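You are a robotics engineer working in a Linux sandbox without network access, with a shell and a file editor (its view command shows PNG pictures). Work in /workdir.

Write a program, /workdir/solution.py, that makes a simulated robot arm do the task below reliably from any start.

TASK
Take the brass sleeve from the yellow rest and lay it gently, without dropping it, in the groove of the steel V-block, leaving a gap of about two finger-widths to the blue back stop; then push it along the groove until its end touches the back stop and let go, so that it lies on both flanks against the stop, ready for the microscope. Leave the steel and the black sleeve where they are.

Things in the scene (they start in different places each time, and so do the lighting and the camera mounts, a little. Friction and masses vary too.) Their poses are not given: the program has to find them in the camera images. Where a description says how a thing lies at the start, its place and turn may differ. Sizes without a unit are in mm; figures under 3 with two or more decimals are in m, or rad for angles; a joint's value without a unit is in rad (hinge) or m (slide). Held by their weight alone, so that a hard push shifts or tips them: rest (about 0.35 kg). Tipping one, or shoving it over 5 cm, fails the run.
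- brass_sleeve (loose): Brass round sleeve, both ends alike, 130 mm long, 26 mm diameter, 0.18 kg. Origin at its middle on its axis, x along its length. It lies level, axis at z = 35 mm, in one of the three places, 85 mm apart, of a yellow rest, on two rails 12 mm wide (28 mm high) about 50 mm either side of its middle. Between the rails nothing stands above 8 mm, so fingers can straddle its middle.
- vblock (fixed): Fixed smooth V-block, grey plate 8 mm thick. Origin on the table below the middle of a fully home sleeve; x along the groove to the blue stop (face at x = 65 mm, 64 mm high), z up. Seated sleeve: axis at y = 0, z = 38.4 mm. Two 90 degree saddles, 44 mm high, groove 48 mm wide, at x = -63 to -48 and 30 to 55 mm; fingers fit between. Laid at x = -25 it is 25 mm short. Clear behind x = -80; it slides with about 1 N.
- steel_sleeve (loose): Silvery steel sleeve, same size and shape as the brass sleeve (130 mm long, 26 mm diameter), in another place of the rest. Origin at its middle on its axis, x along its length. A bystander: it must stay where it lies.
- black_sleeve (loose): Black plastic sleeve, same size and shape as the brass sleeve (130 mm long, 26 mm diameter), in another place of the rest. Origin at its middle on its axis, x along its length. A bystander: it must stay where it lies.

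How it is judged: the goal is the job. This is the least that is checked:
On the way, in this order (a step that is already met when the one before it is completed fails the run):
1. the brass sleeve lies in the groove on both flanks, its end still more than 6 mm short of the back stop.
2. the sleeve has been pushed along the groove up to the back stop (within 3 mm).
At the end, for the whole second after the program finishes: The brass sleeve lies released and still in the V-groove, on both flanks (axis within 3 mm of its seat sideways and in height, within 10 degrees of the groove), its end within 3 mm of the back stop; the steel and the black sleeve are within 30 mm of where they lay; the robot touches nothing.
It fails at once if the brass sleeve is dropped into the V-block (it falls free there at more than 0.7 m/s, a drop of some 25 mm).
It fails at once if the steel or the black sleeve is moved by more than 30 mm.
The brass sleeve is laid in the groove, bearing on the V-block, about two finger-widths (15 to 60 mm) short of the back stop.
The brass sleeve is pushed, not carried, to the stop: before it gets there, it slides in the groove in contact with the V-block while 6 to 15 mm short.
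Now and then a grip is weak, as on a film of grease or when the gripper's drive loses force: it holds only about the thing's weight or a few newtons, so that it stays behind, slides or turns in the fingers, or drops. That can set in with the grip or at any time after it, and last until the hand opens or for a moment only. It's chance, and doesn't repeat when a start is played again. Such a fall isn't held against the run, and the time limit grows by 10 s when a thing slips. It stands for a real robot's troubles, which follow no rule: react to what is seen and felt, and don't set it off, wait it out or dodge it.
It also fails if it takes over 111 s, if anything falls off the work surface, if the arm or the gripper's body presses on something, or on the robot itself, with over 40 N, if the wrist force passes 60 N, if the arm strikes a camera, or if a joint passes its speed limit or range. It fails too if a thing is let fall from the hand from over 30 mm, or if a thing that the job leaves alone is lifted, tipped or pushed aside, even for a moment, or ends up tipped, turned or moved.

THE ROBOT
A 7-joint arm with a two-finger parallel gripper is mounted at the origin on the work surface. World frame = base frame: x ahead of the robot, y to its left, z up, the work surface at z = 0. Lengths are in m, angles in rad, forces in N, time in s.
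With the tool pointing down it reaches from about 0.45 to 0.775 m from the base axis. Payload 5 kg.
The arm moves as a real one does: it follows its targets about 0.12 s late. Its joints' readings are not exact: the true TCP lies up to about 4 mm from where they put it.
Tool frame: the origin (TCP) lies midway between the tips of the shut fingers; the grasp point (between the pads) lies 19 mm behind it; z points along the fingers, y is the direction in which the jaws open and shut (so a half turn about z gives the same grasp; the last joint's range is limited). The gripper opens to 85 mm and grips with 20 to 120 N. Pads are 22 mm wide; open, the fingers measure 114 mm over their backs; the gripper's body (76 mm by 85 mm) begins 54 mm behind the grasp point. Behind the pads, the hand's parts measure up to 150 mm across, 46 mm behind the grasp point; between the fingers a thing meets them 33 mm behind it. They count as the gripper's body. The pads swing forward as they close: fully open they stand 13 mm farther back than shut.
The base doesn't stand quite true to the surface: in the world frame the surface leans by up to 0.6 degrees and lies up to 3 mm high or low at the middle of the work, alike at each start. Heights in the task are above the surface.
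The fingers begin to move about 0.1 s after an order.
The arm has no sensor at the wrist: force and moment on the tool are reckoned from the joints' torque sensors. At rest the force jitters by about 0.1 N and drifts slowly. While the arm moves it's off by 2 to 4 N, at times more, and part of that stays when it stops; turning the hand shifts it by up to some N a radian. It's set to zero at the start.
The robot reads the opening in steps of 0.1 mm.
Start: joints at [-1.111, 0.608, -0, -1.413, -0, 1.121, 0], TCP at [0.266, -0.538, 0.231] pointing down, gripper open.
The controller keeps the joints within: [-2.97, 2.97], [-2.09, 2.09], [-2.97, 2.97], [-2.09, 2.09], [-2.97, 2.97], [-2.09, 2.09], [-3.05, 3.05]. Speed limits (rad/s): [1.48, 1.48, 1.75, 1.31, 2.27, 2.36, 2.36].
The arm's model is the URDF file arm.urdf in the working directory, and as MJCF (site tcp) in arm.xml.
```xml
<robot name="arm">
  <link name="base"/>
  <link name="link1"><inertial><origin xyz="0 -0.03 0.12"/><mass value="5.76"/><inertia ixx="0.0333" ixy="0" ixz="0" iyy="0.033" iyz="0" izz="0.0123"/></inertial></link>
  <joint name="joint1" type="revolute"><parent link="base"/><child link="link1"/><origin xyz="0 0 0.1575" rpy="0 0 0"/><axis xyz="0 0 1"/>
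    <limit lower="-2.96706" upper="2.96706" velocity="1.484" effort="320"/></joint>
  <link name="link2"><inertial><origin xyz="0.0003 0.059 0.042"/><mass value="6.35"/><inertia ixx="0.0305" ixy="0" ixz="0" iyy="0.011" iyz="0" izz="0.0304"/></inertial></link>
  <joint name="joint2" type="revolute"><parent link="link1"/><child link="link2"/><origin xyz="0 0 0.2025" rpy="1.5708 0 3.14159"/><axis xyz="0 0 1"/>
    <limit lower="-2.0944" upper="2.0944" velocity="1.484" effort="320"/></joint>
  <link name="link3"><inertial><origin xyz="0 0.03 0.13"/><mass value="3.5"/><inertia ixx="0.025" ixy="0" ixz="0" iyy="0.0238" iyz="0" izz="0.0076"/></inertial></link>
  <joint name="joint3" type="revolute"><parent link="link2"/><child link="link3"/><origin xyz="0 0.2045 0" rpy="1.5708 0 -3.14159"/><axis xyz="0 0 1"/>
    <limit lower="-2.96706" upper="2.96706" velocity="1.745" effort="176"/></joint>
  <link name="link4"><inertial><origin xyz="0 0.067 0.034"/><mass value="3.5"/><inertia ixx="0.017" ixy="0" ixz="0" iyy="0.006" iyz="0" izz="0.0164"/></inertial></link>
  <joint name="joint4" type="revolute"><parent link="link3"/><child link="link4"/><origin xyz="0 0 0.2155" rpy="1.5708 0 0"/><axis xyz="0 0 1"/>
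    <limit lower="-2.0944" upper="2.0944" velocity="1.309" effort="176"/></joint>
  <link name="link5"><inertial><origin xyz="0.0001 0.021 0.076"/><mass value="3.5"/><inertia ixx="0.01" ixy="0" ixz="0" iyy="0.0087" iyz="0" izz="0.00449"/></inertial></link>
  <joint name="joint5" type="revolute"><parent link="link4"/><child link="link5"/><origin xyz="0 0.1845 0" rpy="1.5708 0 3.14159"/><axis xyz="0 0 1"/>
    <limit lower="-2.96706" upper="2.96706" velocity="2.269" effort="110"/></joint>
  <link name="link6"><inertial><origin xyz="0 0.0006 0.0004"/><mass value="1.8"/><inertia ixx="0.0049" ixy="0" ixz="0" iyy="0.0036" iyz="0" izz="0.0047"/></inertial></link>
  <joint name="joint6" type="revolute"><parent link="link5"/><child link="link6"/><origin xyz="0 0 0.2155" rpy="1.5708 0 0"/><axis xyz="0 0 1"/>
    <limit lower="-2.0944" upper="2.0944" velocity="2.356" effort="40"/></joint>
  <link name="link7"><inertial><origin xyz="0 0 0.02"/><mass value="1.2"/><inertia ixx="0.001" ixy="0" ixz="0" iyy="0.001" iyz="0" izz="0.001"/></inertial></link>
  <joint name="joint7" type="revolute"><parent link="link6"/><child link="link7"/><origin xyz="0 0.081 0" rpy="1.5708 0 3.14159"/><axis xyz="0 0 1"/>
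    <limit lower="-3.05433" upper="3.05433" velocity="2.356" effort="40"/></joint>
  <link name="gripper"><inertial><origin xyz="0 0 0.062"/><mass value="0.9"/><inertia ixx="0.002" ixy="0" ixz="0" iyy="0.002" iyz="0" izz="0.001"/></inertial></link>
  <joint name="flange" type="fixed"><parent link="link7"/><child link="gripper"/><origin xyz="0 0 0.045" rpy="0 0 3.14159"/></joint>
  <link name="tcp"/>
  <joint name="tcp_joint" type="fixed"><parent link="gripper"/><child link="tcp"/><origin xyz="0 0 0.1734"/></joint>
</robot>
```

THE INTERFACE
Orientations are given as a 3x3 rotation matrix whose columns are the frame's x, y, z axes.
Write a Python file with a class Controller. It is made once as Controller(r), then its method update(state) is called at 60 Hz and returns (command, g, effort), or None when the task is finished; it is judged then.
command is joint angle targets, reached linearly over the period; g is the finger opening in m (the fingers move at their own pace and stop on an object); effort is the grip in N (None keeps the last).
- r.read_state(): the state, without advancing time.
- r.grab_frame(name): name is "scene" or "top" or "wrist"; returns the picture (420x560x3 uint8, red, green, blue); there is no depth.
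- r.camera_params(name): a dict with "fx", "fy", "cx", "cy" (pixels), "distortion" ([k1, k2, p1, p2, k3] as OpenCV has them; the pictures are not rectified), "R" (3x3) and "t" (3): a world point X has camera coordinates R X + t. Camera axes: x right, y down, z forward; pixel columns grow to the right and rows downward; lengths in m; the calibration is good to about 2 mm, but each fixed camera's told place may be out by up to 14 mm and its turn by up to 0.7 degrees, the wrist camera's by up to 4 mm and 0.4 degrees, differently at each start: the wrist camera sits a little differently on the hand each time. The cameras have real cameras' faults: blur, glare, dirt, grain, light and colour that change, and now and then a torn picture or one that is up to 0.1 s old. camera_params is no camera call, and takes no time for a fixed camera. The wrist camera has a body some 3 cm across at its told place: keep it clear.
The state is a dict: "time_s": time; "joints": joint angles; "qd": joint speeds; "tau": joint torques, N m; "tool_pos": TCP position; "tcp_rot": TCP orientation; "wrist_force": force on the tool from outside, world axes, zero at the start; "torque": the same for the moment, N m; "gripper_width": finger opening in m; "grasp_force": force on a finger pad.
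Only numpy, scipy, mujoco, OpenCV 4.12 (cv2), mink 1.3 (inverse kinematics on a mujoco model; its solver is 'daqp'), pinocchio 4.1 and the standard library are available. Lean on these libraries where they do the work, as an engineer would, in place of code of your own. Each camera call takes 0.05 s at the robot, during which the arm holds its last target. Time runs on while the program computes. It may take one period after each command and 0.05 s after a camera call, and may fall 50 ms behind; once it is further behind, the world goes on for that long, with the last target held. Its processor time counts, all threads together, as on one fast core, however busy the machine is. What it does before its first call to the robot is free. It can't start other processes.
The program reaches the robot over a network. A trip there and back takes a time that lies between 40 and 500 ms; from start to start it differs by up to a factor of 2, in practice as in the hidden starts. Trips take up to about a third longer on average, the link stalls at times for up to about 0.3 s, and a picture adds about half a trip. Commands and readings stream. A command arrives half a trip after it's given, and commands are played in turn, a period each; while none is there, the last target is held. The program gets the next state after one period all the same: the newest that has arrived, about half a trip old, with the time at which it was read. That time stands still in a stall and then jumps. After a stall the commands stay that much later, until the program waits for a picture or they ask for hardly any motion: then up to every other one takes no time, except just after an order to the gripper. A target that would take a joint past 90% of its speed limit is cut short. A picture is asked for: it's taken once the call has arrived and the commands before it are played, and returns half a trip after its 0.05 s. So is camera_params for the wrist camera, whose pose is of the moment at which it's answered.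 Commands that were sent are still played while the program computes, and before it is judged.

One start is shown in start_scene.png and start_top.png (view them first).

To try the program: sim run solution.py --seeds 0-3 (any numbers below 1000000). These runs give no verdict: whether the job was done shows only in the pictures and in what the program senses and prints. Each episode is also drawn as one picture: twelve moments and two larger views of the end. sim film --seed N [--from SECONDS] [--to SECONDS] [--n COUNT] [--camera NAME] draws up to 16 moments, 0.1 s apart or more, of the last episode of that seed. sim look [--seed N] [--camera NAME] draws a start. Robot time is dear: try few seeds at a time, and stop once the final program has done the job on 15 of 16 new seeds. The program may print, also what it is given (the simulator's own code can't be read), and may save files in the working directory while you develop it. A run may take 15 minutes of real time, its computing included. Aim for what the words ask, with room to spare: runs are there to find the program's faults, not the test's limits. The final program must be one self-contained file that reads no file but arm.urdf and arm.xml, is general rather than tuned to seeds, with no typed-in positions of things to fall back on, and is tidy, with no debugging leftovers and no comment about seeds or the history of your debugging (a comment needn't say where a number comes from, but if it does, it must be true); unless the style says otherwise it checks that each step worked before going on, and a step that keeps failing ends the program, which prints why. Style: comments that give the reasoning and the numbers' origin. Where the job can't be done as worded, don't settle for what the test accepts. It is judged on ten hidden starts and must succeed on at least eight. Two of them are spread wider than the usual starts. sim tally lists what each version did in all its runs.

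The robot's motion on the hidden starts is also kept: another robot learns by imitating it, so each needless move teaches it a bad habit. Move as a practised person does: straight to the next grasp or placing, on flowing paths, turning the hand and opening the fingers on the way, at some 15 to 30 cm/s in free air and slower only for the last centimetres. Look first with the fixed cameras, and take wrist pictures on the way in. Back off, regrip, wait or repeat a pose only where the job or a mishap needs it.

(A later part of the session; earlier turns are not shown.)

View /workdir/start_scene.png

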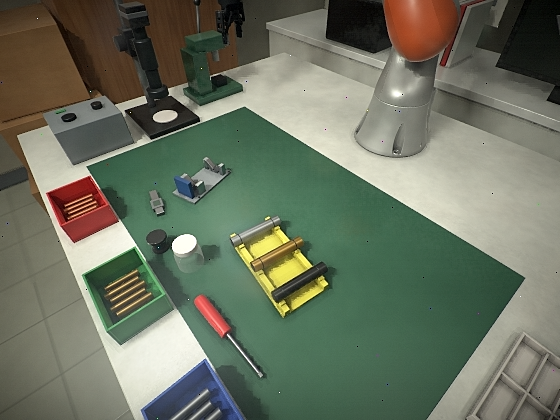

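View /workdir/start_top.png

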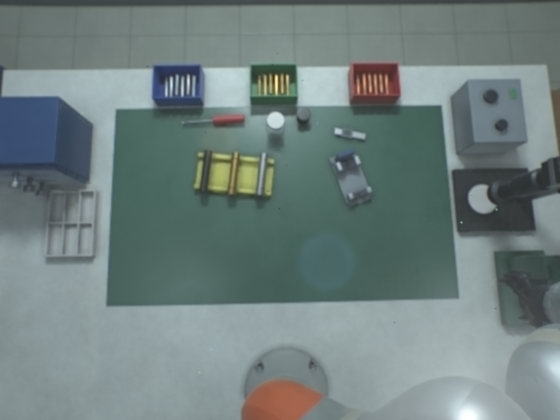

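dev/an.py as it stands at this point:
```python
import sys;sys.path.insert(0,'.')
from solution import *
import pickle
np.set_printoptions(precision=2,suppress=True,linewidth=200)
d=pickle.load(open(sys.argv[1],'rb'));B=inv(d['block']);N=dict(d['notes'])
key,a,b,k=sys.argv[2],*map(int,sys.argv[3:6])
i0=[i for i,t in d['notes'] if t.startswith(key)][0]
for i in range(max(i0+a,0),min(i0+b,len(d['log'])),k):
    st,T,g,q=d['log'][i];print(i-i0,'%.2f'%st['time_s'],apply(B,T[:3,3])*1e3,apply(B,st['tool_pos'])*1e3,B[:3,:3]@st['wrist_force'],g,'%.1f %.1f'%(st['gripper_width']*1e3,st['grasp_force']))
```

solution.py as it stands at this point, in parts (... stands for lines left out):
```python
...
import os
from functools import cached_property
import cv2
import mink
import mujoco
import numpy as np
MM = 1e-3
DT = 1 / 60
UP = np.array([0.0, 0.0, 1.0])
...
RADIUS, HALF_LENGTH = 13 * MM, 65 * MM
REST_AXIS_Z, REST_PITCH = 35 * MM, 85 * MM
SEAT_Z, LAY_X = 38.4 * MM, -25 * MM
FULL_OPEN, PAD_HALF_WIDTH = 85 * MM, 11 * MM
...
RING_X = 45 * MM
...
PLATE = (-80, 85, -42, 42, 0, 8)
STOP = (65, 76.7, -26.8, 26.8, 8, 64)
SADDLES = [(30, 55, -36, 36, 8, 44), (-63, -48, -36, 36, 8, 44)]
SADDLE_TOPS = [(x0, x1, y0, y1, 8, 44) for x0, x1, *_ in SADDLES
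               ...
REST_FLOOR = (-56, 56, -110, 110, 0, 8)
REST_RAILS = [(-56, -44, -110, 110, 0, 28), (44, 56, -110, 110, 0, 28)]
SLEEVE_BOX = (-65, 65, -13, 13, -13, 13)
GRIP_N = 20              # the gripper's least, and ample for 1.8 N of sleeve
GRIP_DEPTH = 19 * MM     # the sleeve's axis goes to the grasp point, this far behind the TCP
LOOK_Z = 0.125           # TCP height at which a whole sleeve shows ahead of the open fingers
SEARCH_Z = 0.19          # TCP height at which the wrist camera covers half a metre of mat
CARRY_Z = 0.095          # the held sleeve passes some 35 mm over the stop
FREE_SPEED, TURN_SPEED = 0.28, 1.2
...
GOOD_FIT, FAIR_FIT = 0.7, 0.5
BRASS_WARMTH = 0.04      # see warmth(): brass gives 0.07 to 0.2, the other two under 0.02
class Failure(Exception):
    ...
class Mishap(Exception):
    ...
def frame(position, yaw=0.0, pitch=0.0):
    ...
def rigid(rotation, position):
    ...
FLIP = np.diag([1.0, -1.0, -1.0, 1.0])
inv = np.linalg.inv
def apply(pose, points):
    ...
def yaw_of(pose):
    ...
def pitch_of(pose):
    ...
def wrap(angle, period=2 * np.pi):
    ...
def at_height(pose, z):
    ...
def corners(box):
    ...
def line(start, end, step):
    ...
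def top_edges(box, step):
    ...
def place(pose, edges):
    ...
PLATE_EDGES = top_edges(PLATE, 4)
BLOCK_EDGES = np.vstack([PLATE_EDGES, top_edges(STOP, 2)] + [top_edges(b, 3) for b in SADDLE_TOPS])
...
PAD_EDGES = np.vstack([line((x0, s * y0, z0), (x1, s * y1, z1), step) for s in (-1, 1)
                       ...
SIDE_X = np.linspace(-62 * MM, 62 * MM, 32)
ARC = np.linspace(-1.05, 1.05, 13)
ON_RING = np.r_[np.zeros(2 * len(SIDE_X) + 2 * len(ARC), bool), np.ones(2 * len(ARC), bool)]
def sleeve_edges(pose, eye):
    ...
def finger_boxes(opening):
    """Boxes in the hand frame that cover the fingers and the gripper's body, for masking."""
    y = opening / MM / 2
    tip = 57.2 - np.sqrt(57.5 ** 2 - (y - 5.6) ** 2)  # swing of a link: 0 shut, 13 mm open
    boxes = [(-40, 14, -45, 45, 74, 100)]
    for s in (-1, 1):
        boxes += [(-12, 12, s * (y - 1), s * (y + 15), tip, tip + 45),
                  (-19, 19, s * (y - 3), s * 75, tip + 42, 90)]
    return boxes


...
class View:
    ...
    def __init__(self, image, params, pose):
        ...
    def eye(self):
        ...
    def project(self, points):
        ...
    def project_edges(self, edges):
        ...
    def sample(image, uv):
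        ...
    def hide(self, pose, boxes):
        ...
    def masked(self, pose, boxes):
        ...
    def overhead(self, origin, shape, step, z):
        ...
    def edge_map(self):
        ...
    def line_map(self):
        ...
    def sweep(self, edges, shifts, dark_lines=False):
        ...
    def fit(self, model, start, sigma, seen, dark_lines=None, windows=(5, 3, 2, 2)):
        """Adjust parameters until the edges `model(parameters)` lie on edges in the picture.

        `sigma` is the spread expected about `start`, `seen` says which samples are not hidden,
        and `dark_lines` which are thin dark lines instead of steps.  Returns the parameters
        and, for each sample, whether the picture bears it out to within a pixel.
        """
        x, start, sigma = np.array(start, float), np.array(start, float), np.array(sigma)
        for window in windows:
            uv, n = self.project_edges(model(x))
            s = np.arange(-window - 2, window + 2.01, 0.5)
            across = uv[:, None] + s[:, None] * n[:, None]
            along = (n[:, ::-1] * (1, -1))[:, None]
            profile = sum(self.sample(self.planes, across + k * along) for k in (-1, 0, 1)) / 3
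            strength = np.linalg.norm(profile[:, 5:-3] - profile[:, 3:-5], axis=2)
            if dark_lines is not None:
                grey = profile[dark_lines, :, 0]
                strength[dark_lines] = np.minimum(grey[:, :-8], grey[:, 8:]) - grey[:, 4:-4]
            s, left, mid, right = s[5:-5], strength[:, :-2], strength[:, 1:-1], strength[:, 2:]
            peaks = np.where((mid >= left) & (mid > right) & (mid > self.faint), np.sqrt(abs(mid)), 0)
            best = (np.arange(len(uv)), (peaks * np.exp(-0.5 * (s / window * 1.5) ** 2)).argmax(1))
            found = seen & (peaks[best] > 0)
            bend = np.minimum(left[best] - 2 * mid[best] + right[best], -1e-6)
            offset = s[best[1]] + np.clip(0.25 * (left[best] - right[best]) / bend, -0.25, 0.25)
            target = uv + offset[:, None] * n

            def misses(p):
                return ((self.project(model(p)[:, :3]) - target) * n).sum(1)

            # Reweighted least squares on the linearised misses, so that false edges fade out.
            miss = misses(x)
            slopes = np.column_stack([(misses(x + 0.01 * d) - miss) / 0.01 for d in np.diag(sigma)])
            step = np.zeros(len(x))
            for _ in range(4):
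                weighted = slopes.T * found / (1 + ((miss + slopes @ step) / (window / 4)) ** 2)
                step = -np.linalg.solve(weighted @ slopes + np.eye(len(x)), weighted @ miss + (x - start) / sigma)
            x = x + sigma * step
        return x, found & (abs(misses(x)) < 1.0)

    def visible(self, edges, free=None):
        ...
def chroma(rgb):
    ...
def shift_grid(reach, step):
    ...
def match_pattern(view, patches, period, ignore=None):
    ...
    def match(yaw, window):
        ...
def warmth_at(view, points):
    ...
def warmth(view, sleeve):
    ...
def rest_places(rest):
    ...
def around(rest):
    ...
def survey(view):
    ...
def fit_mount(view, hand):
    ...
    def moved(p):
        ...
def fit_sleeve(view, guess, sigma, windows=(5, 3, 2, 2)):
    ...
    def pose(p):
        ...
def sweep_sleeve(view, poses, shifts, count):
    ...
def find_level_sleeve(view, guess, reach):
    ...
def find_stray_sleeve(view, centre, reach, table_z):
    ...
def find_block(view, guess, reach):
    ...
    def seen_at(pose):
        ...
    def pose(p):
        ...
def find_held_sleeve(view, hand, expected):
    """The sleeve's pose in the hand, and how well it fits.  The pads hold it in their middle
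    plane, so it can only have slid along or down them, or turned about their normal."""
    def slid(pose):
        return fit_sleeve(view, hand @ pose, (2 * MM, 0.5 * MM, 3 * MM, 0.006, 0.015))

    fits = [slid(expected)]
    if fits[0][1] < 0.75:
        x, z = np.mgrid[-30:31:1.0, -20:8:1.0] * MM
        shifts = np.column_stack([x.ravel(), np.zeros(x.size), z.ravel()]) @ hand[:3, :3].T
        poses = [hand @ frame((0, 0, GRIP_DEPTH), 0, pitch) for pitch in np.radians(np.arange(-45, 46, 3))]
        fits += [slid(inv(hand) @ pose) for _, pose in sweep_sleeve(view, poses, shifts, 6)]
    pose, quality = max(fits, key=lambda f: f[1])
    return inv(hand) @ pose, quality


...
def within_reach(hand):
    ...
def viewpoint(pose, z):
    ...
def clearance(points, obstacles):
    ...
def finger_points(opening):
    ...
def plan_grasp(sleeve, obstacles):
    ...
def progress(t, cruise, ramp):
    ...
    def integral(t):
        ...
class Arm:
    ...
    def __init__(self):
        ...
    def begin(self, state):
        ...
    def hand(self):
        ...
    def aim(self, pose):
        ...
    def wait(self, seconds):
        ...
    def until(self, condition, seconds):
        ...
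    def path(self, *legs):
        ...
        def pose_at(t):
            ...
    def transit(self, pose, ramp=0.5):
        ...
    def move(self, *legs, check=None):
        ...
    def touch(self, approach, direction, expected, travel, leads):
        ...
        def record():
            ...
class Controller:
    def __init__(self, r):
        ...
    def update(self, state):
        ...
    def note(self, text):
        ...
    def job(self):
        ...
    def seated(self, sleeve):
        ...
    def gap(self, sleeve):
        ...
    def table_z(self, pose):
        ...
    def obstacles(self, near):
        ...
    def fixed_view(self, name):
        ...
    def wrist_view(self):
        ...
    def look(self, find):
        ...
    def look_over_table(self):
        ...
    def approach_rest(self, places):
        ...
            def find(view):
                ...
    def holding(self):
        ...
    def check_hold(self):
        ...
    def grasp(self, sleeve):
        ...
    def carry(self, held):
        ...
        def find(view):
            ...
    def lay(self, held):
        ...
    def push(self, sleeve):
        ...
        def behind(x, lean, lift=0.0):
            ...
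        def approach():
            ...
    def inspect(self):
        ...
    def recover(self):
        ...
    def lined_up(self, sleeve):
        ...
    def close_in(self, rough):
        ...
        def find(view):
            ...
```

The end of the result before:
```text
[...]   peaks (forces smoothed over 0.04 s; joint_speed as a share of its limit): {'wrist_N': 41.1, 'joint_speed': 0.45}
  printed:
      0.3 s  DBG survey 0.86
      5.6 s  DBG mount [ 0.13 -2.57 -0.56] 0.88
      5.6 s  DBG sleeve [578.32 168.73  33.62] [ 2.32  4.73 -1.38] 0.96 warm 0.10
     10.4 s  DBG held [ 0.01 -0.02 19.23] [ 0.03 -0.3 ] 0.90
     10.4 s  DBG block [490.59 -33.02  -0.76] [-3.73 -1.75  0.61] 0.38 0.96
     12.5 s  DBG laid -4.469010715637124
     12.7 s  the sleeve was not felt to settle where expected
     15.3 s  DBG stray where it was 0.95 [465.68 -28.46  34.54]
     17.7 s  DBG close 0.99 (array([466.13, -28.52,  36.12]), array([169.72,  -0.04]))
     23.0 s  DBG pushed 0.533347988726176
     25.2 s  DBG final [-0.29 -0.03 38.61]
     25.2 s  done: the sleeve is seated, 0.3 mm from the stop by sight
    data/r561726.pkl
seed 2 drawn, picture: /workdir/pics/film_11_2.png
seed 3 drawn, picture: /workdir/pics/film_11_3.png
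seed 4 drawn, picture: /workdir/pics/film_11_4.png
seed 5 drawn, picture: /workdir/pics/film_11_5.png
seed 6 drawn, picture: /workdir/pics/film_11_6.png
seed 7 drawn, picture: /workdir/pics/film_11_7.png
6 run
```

```bash
cd /workdir; python dev/an.py data/r561726.pkl "DBG laid" -70 50 3; python dev/an.py data/r614953.pkl "DBG laid" -240 50 8; cat > dev/wd.py <<'E'
import pickle,sys
for f in sys.argv[1:]:
    d=pickle.load(open(f,'rb'));o=[];l=None
    for st,T,g,q in d['log']:
        k=(round(st['gripper_width']*1e3,1),round(st['grasp_force']/3))
        if 23<k[0]<27 and k!=l: o.append('%.2f:%.1f/%.0f@z%.0f'%(st['time_s'],k[0],st['grasp_force'],st['tool_pos'][2]*1e3));l=k
    print(f,' '.join(o))
E
python dev/wd.py data/r*.pkl
python - <<'E'
import pickle,cv2,numpy as np,sys
from solution import *
out=[]
for f,(x,z,p) in [('980126',(.78,19.54,-2.46)),('614953',(.87,14.24,-5.92)),('561726',(0,19.2,-.3))]:
    d=pickle.load(open('data/r%s.pkl'%f,'rb'));c=d['pics'][2];hand=rigid(c['st']['tcp_rot'],c['st']['tool_pos'])@FLIP
    v=View(c['im'],c['p'],hand@d['mount']);v.hide(hand,finger_boxes(.025))
    o=cv2.resize((v.rgb*(.75+.25*v.free[...,None])).astype('u1'),None,fx=3,fy=3,interpolation=cv2.INTER_CUBIC)
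    for col,P in [((255,0,0),frame((x*MM,0,z*MM),0,np.radians(p))),((0,0,255),frame((0,0,.019)))]:
        for u in v.project(sleeve_edges(hand@P,v.eye)[:,:3]): cv2.circle(o,tuple(((u*3+1)*8).astype(int).tolist()),12,col,-1,shift=3)
    out.append(o[350:,500:950])
cv2.imwrite('pics/a.png',np.hstack(out)[...,::-1])
E
```

View /workdir/pics/a.png

```text
-70 11.33 [-25.17  -0.09  25.49] [-23.46   1.36  74.79] [-0.12 -0.89 -1.26] 0.0 25.1 19.8
-67 11.36 [-25.17  -0.09  24.86] [-23.7    1.17  71.48] [-0.42  0.2  -1.76] 0.0 25.1 19.8
-64 11.37 [-25.17  -0.09  24.67] [-23.78   1.11  70.37] [-0.87  0.02 -1.7 ] 0.0 25.1 19.8
-61 11.37 [-25.17  -0.09  24.61] [-23.78   1.11  70.37] [-0.87  0.02 -1.7 ] 0.0 25.1 19.8
-58 11.37 [-25.17  -0.09  24.47] [-23.78   1.11  70.37] [-0.87  0.02 -1.7 ] 0.0 25.1 19.8
-55 11.37 [-25.17  -0.09  24.33] [-23.78   1.11  70.37] [-0.87  0.02 -1.7 ] 0.0 25.1 19.8
-52 11.63 [-25.17  -0.09  24.2 ] [-25.28  -0.06  42.6 ] [-0.5   0.39 -0.77] 0.0 25.1 19.8
-49 11.68 [-25.16  -0.09  24.06] [-25.28  -0.07  39.96] [-0.84  0.3  -2.18] 0.0 25.1 19.8
-46 11.72 [-25.16  -0.09  23.93] [-25.32  -0.1   37.33] [-1.4   0.   -3.18] 0.0 25.1 19.8
-43 11.80 [-25.16  -0.09  23.8 ] [-25.38  -0.1   35.46] [-1.18  0.52 -1.98] 0.0 25.1 19.8
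-40 11.84 [-25.16  -0.09  23.67] [-25.34  -0.11  35.1 ] [-1.39  0.62 -2.07] 0.0 25.1 19.8
-37 11.88 [-25.16  -0.09  23.54] [-25.32  -0.11  34.92] [-1.71  0.87 -2.18] 0.0 25.1 19.8
-34 11.93 [-25.16  -0.09  23.42] [-25.28  -0.1   34.78] [-1.5   0.51 -1.25] 0.0 25.1 19.8
-31 11.93 [-25.16  -0.09  23.3 ] [-25.28  -0.1   34.78] [-1.5   0.51 -1.25] 0.0 25.1 19.8
-28 12.03 [-25.16  -0.09  23.18] [-25.15  -0.09  32.05] [-0.31  0.39 -1.38] 0.0 25.1 19.8
-25 12.08 [-25.16  -0.09  23.06] [-25.19  -0.09  29.57] [-0.72 -0.72 -1.3 ] 0.0 25.1 19.8
-22 12.13 [-25.16  -0.09  23.02] [-25.24  -0.09  27.71] [-0.49  1.02 -1.89] 0.0 25.1 19.8
-19 12.19 [-25.16  -0.09  23.02] [-25.27  -0.1   26.13] [-0.43 -0.34 -1.81] 0.0 25.1 19.8
-16 12.24 [-25.16  -0.09  23.02] [-25.27  -0.1   25.33] [-0.32  0.94 -1.18] 0.0 25.1 19.8
-13 12.28 [-25.16  -0.09  23.02] [-25.25  -0.07  24.95] [-0.23  1.12 -0.67] 0.0 25.1 19.9
-10 12.33 [-25.16  -0.09  23.02] [-25.24  -0.05  24.66] [-0.86  1.04  0.04] 0.0 25.1 19.9
-7 12.38 [-25.16  -0.09  22.9 ] [-25.24  -0.04  24.46] [-1.62  0.96  0.42] 0.0 25.1 20.0
-4 12.43 [-25.16  -0.09  22.79] [-25.23  -0.04  24.3 ] [-1.92  1.26  0.62] 0.0 25.1 20.0
-1 12.50 [-25.16  -0.09  22.67] [-25.19   0.    24.08] [-3.47  1.3   8.83] 0.0 25.1 20.6
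2 12.55 [-25.16  -0.09  24.13] [-25.17   0.    23.93] [-4.95  1.52 16.5 ] 0.042 25.1 21.1
5 12.58 [-25.16  -0.09  24.13] [-25.15   0.01  23.85] [-6.3   1.48 21.65] 0.042 25.1 21.5
8 12.63 [-25.16  -0.09  24.13] [-25.13   0.    23.74] [-7.32  1.69 27.85] 0.042 25.1 21.8
11 12.68 [-25.16  -0.09  24.13] [-25.12   0.02  23.66] [-8.19  1.84 32.69] 0.042 25.1 22.2
14 12.73 [-25.16  -0.09  24.13] [-25.11   0.01  23.6 ] [-8.98  1.98 35.62] 0.042 25.1 22.4
17 12.79 [-25.16  -0.09  24.13] [-25.1    0.02  23.57] [-9.24  1.91 37.11] 0.042 25.1 22.5
20 12.84 [-25.16  -0.09  24.13] [-25.09   0.03  23.57] [-9.36  1.92 37.54] 0.042 25.1 22.5
23 12.88 [-25.16  -0.09  24.13] [-25.1    0.02  23.56] [-9.41  1.91 37.77] 0.042 25.1 22.5
26 12.93 [-25.17  -0.09  24.24] [-25.1    0.01  23.56] [-9.51  1.86 37.72] 0.042 25.1 22.5
29 12.97 [-25.17  -0.09  24.95] [-25.09   0.02  23.56] [-9.59  1.86 38.2 ] 0.042 25.1 22.5
32 13.00 [-25.18  -0.09  26.7 ] [-25.08   0.01  23.54] [-9.78  1.87 39.59] 0.042 25.1 22.6
35 13.05 [-25.19  -0.09  29.76] [-25.1    0.02  23.51] [-9.96  1.93 40.82] 0.042 25.1 22.8
38 13.08 [-25.21  -0.09  34.2 ] [-25.13   0.02  23.7 ] [-7.52  2.1  24.33] 0.042 25.1 21.6
41 13.13 [-25.24  -0.09  39.95] [-25.13  -0.01  23.91] [-1.61  0.73  1.19] 0.042 27.5 0.0
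44 13.24 [-25.27  -0.09  46.74] [-25.13  -0.09  24.08] [-0.71  0.91  1.06] 0.042 41.5 0.0
47 13.29 [-25.3   -0.09  54.13] [-25.15  -0.09  24.11] [-0.66  0.86  1.06] 0.042 41.9 0.0
-240 11.24 [-27.36  -0.04  29.98] [-25.6   -0.93  72.14] [-2.11  0.03 -2.62] 0.0 25.1 19.8
-232 11.33 [-27.36  -0.04  29.33] [-26.49  -0.46  61.8 ] [-0.69  0.41 -3.46] 0.0 25.1 19.7
-224 11.47 [-27.36  -0.04  28.95] [-27.27  -0.05  49.42] [-1.71 -0.33 -4.38] 0.0 25.1 19.7
-216 11.61 [-27.35  -0.04  28.59] [-27.4   -0.02  41.14] [-1.01  0.16 -3.08] 0.0 25.1 19.7
-208 11.74 [-27.35  -0.04  28.25] [-27.45  -0.01  34.01] [-1.25  0.2  -3.9 ] 0.0 25.1 19.8
-200 11.88 [-27.35  -0.04  27.92] [-27.46  -0.01  30.19] [-1.01 -0.55 -3.64] 0.0 25.1 19.8
-192 12.04 [-27.35  -0.04  27.6 ] [-27.41  -0.02  29.03] [-1.08  0.13 -3.25] 0.0 25.1 19.8
-184 12.13 [-27.35  -0.04  27.3 ] [-27.4   -0.03  28.74] [-0.74  0.09 -3.56] 0.0 25.1 19.8
-176 12.27 [-27.35  -0.04  27.01] [-27.4   -0.02  28.35] [-0.68 -0.19 -3.16] 0.0 25.1 19.8
-168 12.43 [-27.35  -0.04  26.73] [-27.39  -0.02  27.99] [-0.95 -0.68 -2.82] 0.0 25.1 19.8
-160 12.55 [-27.35  -0.04  26.46] [-27.38  -0.03  27.69] [-1.29  0.12 -3.16] 0.0 25.1 19.8
-152 12.67 [-27.35  -0.04  26.21] [-27.38  -0.02  27.44] [-1.07 -0.16 -3.53] 0.0 25.1 19.8
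-144 12.81 [-27.34  -0.04  25.96] [-27.39  -0.02  27.11] [-1.63 -0.08 -2.84] 0.0 25.1 19.8
-136 12.95 [-27.34  -0.04  25.73] [-27.38  -0.02  26.84] [-1.25 -0.03 -3.58] 0.0 25.1 19.8
-128 13.09 [-27.34  -0.04  25.5 ] [-27.39  -0.02  26.5 ] [-1.47  0.3  -3.57] 0.0 25.1 19.8
-120 13.19 [-27.34  -0.04  25.28] [-27.39  -0.03  26.31] [-1.49 -0.01 -3.54] 0.0 25.1 19.8
-112 13.33 [-27.34  -0.04  25.08] [-27.38  -0.03  26.04] [-1.73  0.21 -3.64] 0.0 25.1 19.8
-104 13.50 [-27.34  -0.04  24.88] [-27.38  -0.02  25.75] [-1.42  0.25 -3.17] 0.0 25.1 19.7
-96 13.63 [-27.34  -0.04  24.69] [-27.38  -0.03  25.52] [-1.2   0.61 -3.02] 0.0 25.1 19.8
-88 13.76 [-27.34  -0.04  24.5 ] [-27.39  -0.02  25.31] [-1.85  0.54 -2.56] 0.0 25.1 19.8
-80 13.91 [-27.34  -0.04  24.33] [-27.4   -0.02  25.08] [-1.95  0.67 -2.06] 0.0 25.1 19.8
-72 13.97 [-27.34  -0.04  24.16] [-27.39  -0.01  25.01] [-1.88  0.68 -1.75] 0.0 25.1 19.8
-64 14.15 [-27.34  -0.04  23.98] [-27.4   -0.02  24.75] [-2.4   1.14 -1.42] 0.0 25.1 19.8
-56 14.31 [-27.34  -0.04  23.81] [-27.43  -0.02  24.51] [-2.49  1.07 -1.36] 0.0 25.1 19.8
-48 14.44 [-27.34  -0.04  23.64] [-27.43  -0.01  24.34] [-2.49  0.7  -0.99] 0.0 25.1 19.8
-40 14.56 [-27.33  -0.04  23.47] [-27.44  -0.01  24.18] [-3.14  0.96 -0.91] 0.0 25.1 19.9
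-32 14.69 [-27.33  -0.04  23.3 ] [-27.45  -0.02  24.01] [-3.68  1.39 -0.77] 0.0 25.1 19.9
-24 14.83 [-27.33  -0.04  23.13] [-27.46  -0.01  23.84] [-4.13  0.94 -0.41] 0.0 25.1 19.9
-16 14.97 [-27.33  -0.04  22.96] [-27.47  -0.01  23.7 ] [-4.38  1.18 -0.19] 0.0 25.1 19.9
-8 15.10 [-27.33  -0.04  22.78] [-27.48  -0.02  23.55] [-4.67  0.56 -0.03] 0.0 25.1 19.9
0 15.22 [-27.33  -0.04  23.44] [-27.5   -0.02  23.4 ] [-4.45  0.54  0.5 ] 0.042 25.1 19.9
8 15.33 [-27.33  -0.04  23.44] [-27.5   -0.01  23.22] [-4.69  0.72  0.9 ] 0.042 25.1 20.0
16 15.48 [-27.34  -0.04  24.27] [-27.51  -0.    23.01] [-4.62  0.41  1.01] 0.042 25.1 20.0
24 15.62 [-27.38  -0.04  34.27] [-27.51  -0.02  22.86] [-4.62  0.52  1.63] 0.042 25.1 20.0
32 15.72 [-27.53  -0.04  53.37] [-27.54  -0.    22.75] [-3.96  0.36  1.17] 0.042 25.1 20.0
40 15.89 [-33.96  -0.04  67.72] [-27.32  -0.06  23.39] [-0.78 -0.74 -0.53] 0.0 40.6 0.0
48 16.03 [-53.25  -0.03  70.63] [-27.32  -0.06  23.56] [-0.82 -0.81 -1.42] 0.0 41.9 0.0
data/r299339.pkl 7.68:25.6/7@z15 7.70:25.2/19@z15 7.72:25.1/19@z15 8.24:25.1/20@z15 15.66:26.5/0@z18 16.39:24.9/0@z64
data/r433155.pkl 7.42:26.8/3@z15 7.42:25.6/7@z15 7.44:25.2/19@z15 7.46:25.1/19@z15 8.01:25.1/20@z15 15.77:26.5/0@z18 16.56:23.7/0@z66
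data/r561726.pkl 7.59:26.8/0@z15 7.61:25.2/20@z15 7.62:25.1/19@z15 7.64:25.1/20@z15 10.40:25.3/14@z95 10.42:25.3/13@z95 10.46:25.1/20@z95 12.84:25.1/23@z22 13.07:25.1/22@z23 13.12:25.6/3@z23 18.93:25.1/0@z117
data/r614953.pkl 7.22:26.8/0@z14 7.23:25.2/20@z14 7.27:25.1/19@z14 7.81:25.1/20@z15 15.78:25.6/1@z21 16.52:24.9/0@z66
data/r711292.pkl 7.42:25.2/20@z18 7.44:25.1/19@z18 8.06:25.1/20@z18 8.83:24.9/20@z94 12.22:24.9/23@z24 12.23:24.9/22@z24 12.33:25.1/23@z24 12.72:24.9/21@z24 12.76:25.1/23@z23 12.83:24.9/21@z24 12.88:25.5/4@z24 13.74:25.5/0@z67
data/r830326.pkl 7.45:26.8/0@z14 7.47:25.2/19@z14 7.48:25.1/19@z14 8.03:25.1/20@z14 16.55:25.6/1@z17 17.32:26.3/0@z66 17.33:23.7/0@z67
data/r879669.pkl 7.11:25.6/6@z17 7.12:25.1/19@z17 7.70:25.1/20@z17 13.03:26.4/0@z21 13.87:25.5/0@z66
data/r980126.pkl 7.83:25.6/7@z14 7.84:25.2/19@z14 7.86:25.1/19@z14 8.37:25.1/20@z14 16.00:26.5/0@z17 16.73:26.3/0@z64 16.74:23.7/0@z65
```

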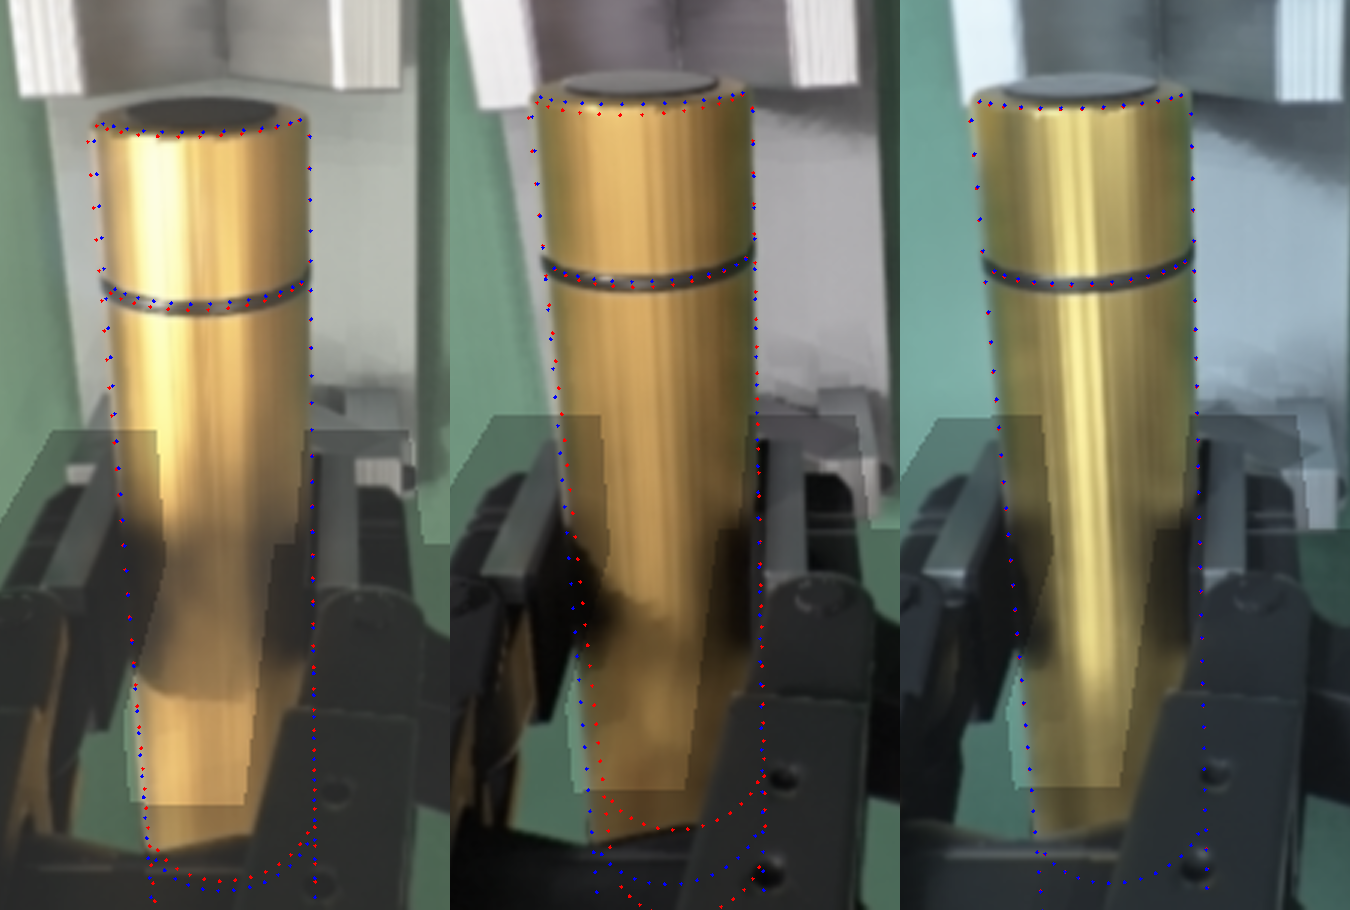

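```bash
cd /workdir; cat > dev/ed.py <<'E'
s=open('/workdir/solution.py').read()
def rep(a,b):
    global s
    assert s.count(a)==1,(s.count(a),a)
    s=s.replace(a,b)
def between(a,b,new):
    global s
    i=s.index(a);j=s.index(b,i) if b else len(s)
    s=s[:i]+new+s[j:]
def save(): open('/workdir/solution.py','w').write(s)
E
PYTHONPATH=dev python - <<'E'
from ed import *
rep('''                grey = profile[dark_lines, :, 0]
                strength[dark_lines] = np.minimum(grey[:, :-8], grey[:, 8:]) - grey[:, 4:-4]
''','''                # A ring is about 1.3 mm wide: its middle is compared with the surface on either side.
                distance = np.linalg.norm(model(x)[dark_lines, :3] - self.eye, axis=1)
                width = np.maximum(1.3 * MM * self.K[0, 0] / distance, 2.0)[:, None, None]
                at, outwards = across[dark_lines, 4:-4], width * n[dark_lines, None]
                left, *middle, right = (self.sample(self.planes, at + k * outwards)[..., 0]
                                        for k in (-1, -0.35, 0, 0.35, 1))
                strength[dark_lines] = np.minimum(left, right) - sum(middle) / 3
''')
rep("(-19, 19, s * (y - 3), s * 75, tip + 42, 90)","(-19, 19, s * (y + 2), s * 75, tip + 42, 90)")
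rep("(-40, 14, -45, 45, 74, 100)","(-40, 13, -45, 45, 75, 100)")
between('''    def slid(pose):''','''    pose, quality = max(fits, key=lambda f: f[1])
    return inv(hand)''','''    # Its weight pulls it straight down the pads, so that is tried first; a free fit would read
    # a few degrees of slope into the noise.
    fits = [fit_sleeve(view, hand @ expected, (0.6 * MM, 0.5 * MM, 3 * MM, 0.006, 0.005))]
    if fits[0][1] < 0.75:
        x, z = np.mgrid[-30:31:1.0, -20:8:1.0] * MM
        shifts = np.column_stack([x.ravel(), np.zeros(x.size), z.ravel()]) @ hand[:3, :3].T
        poses = [hand @ frame((0, 0, GRIP_DEPTH), 0, pitch) for pitch in np.radians(np.arange(-45, 46, 3))]
        turned = [fit_sleeve(view, pose, (2 * MM, 0.5 * MM, 2 * MM, 0.006, 0.02))
                  for _, pose in sweep_sleeve(view, poses, shifts, 6)]
        fits += [f for f in turned if f[1] > fits[0][1] + 0.1]
''')
save()
E
cat > dev/th.py <<'E'
import sys;sys.path.insert(0,'.')
from solution import *
import pickle,glob
np.set_printoptions(precision=2,suppress=True,linewidth=200)
for f in sorted(glob.glob('data/r*.pkl')):
    d=pickle.load(open(f,'rb'))
    for c in d['pics']:
      if c['n']=='wrist' and 24<c['st']['gripper_width']*1e3<27:
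        hand=rigid(c['st']['tcp_rot'],c['st']['tool_pos'])@FLIP
        v=View(c['im'],c['p'],hand@d['mount']);v.hide(hand,finger_boxes(.025))
        z=.016 if f[6:12] in('711292','879669') else .019
        P,q=find_held_sleeve(v,hand,frame((0,0,z)))
        P2,q2=fit_sleeve(v,hand@frame((0,0,z)),(2*MM,.5*MM,3*MM,.006,.03));P2=inv(hand)@P2
        print(f,P[:3,3]*1e3,'%.2f %.2f'%(np.degrees(pitch_of(P)),q),P2[:3,3]*1e3,'%.2f %.2f'%(np.degrees(pitch_of(P2)),q2))
E
python dev/th.py
cat > dev/inj1.py <<'E'
_W=Controller
class Controller(_W):
    def lay(s,held):
        s._ease=True; s._w=s.arm.state['gripper_width']
        return (yield from _W.lay(s,frame((0,0,.007))@held))
    def push(s,sl): raise Failure('test end')
    def recover(s): raise Failure('test end')
    def inject(s,out):
        if getattr(s,'_ease',0) and out[1]==0 and s.arm.target[2,3]<.045: return out[0],s._w+.0005,out[2]
        return out
E
cat solution.py dev/wrap.py dev/inj1.py > dev/run.py; sim run dev/run.py --seeds 4;  python dev/an.py data/r433155.pkl "DBG laid" -60 50 3
```

```text
data/r299339.pkl [-0.27  0.14 19.04] -0.04 0.90 [-0.18  0.18 18.89] -0.35 0.88
data/r433155.pkl [-0.46  0.01 18.86] -0.05 0.94 [-0.41  0.06 18.68] -0.31 0.93
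data/r561726.pkl [-0.08 -0.04 19.19] -0.05 0.90 [ 0.11  0.02 19.01] -0.56 0.92
data/r614953.pkl [-0.27  0.03 18.75] -0.01 0.82 [-0.76  0.06 18.21] 0.80 0.87
data/r711292.pkl [-0.12  0.22 11.74] 0.05 0.99 [-0.36  0.15 11.97] 0.75 1.00
data/r830326.pkl [-0.4   0.01 19.3 ] -0.07 0.92 [-0.3   0.05 18.68] -0.73 0.92
data/r879669.pkl [-0.56 -0.06 16.41] -0.10 0.83 [-0.33  0.05 15.87] -0.98 0.84
data/r980126.pkl [-0.16  0.17 20.21] -0.03 0.92 [-0.95  0.17 19.37] 1.12 0.94
seed 4: ran (10.26 s, 0.16 s of it while the program computed)
  peaks (forces smoothed over 0.04 s; joint_speed as a share of its limit): {'wrist_N': 4.05, 'joint_speed': 0.42}
  printed:
      0.2 s  DBG survey 0.88
      5.4 s  DBG mount [-0.47 -1.32  3.56] 0.92
      5.4 s  DBG sleeve [586.8  219.32  33.68] [10.8   6.32 -1.32] 0.97 warm 0.17
      8.5 s  the sleeve has slipped out of the fingers
    Giving up: test end
    data/r433155.pkl
seed 4 drawn, picture: /workdir/pics/film_12_4.png
1 run
Traceback (most recent call last):
  File "/workdir/dev/an.py", line 7, in <module>
    i0=[i for i,t in d['notes'] if t.startswith(key)][0]
       ~~~~~~~~~~~~~~~~~~~~~~~~~~~~~~~~~~~~~~~~~~~~~~^^^
IndexError: list index out of range
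```

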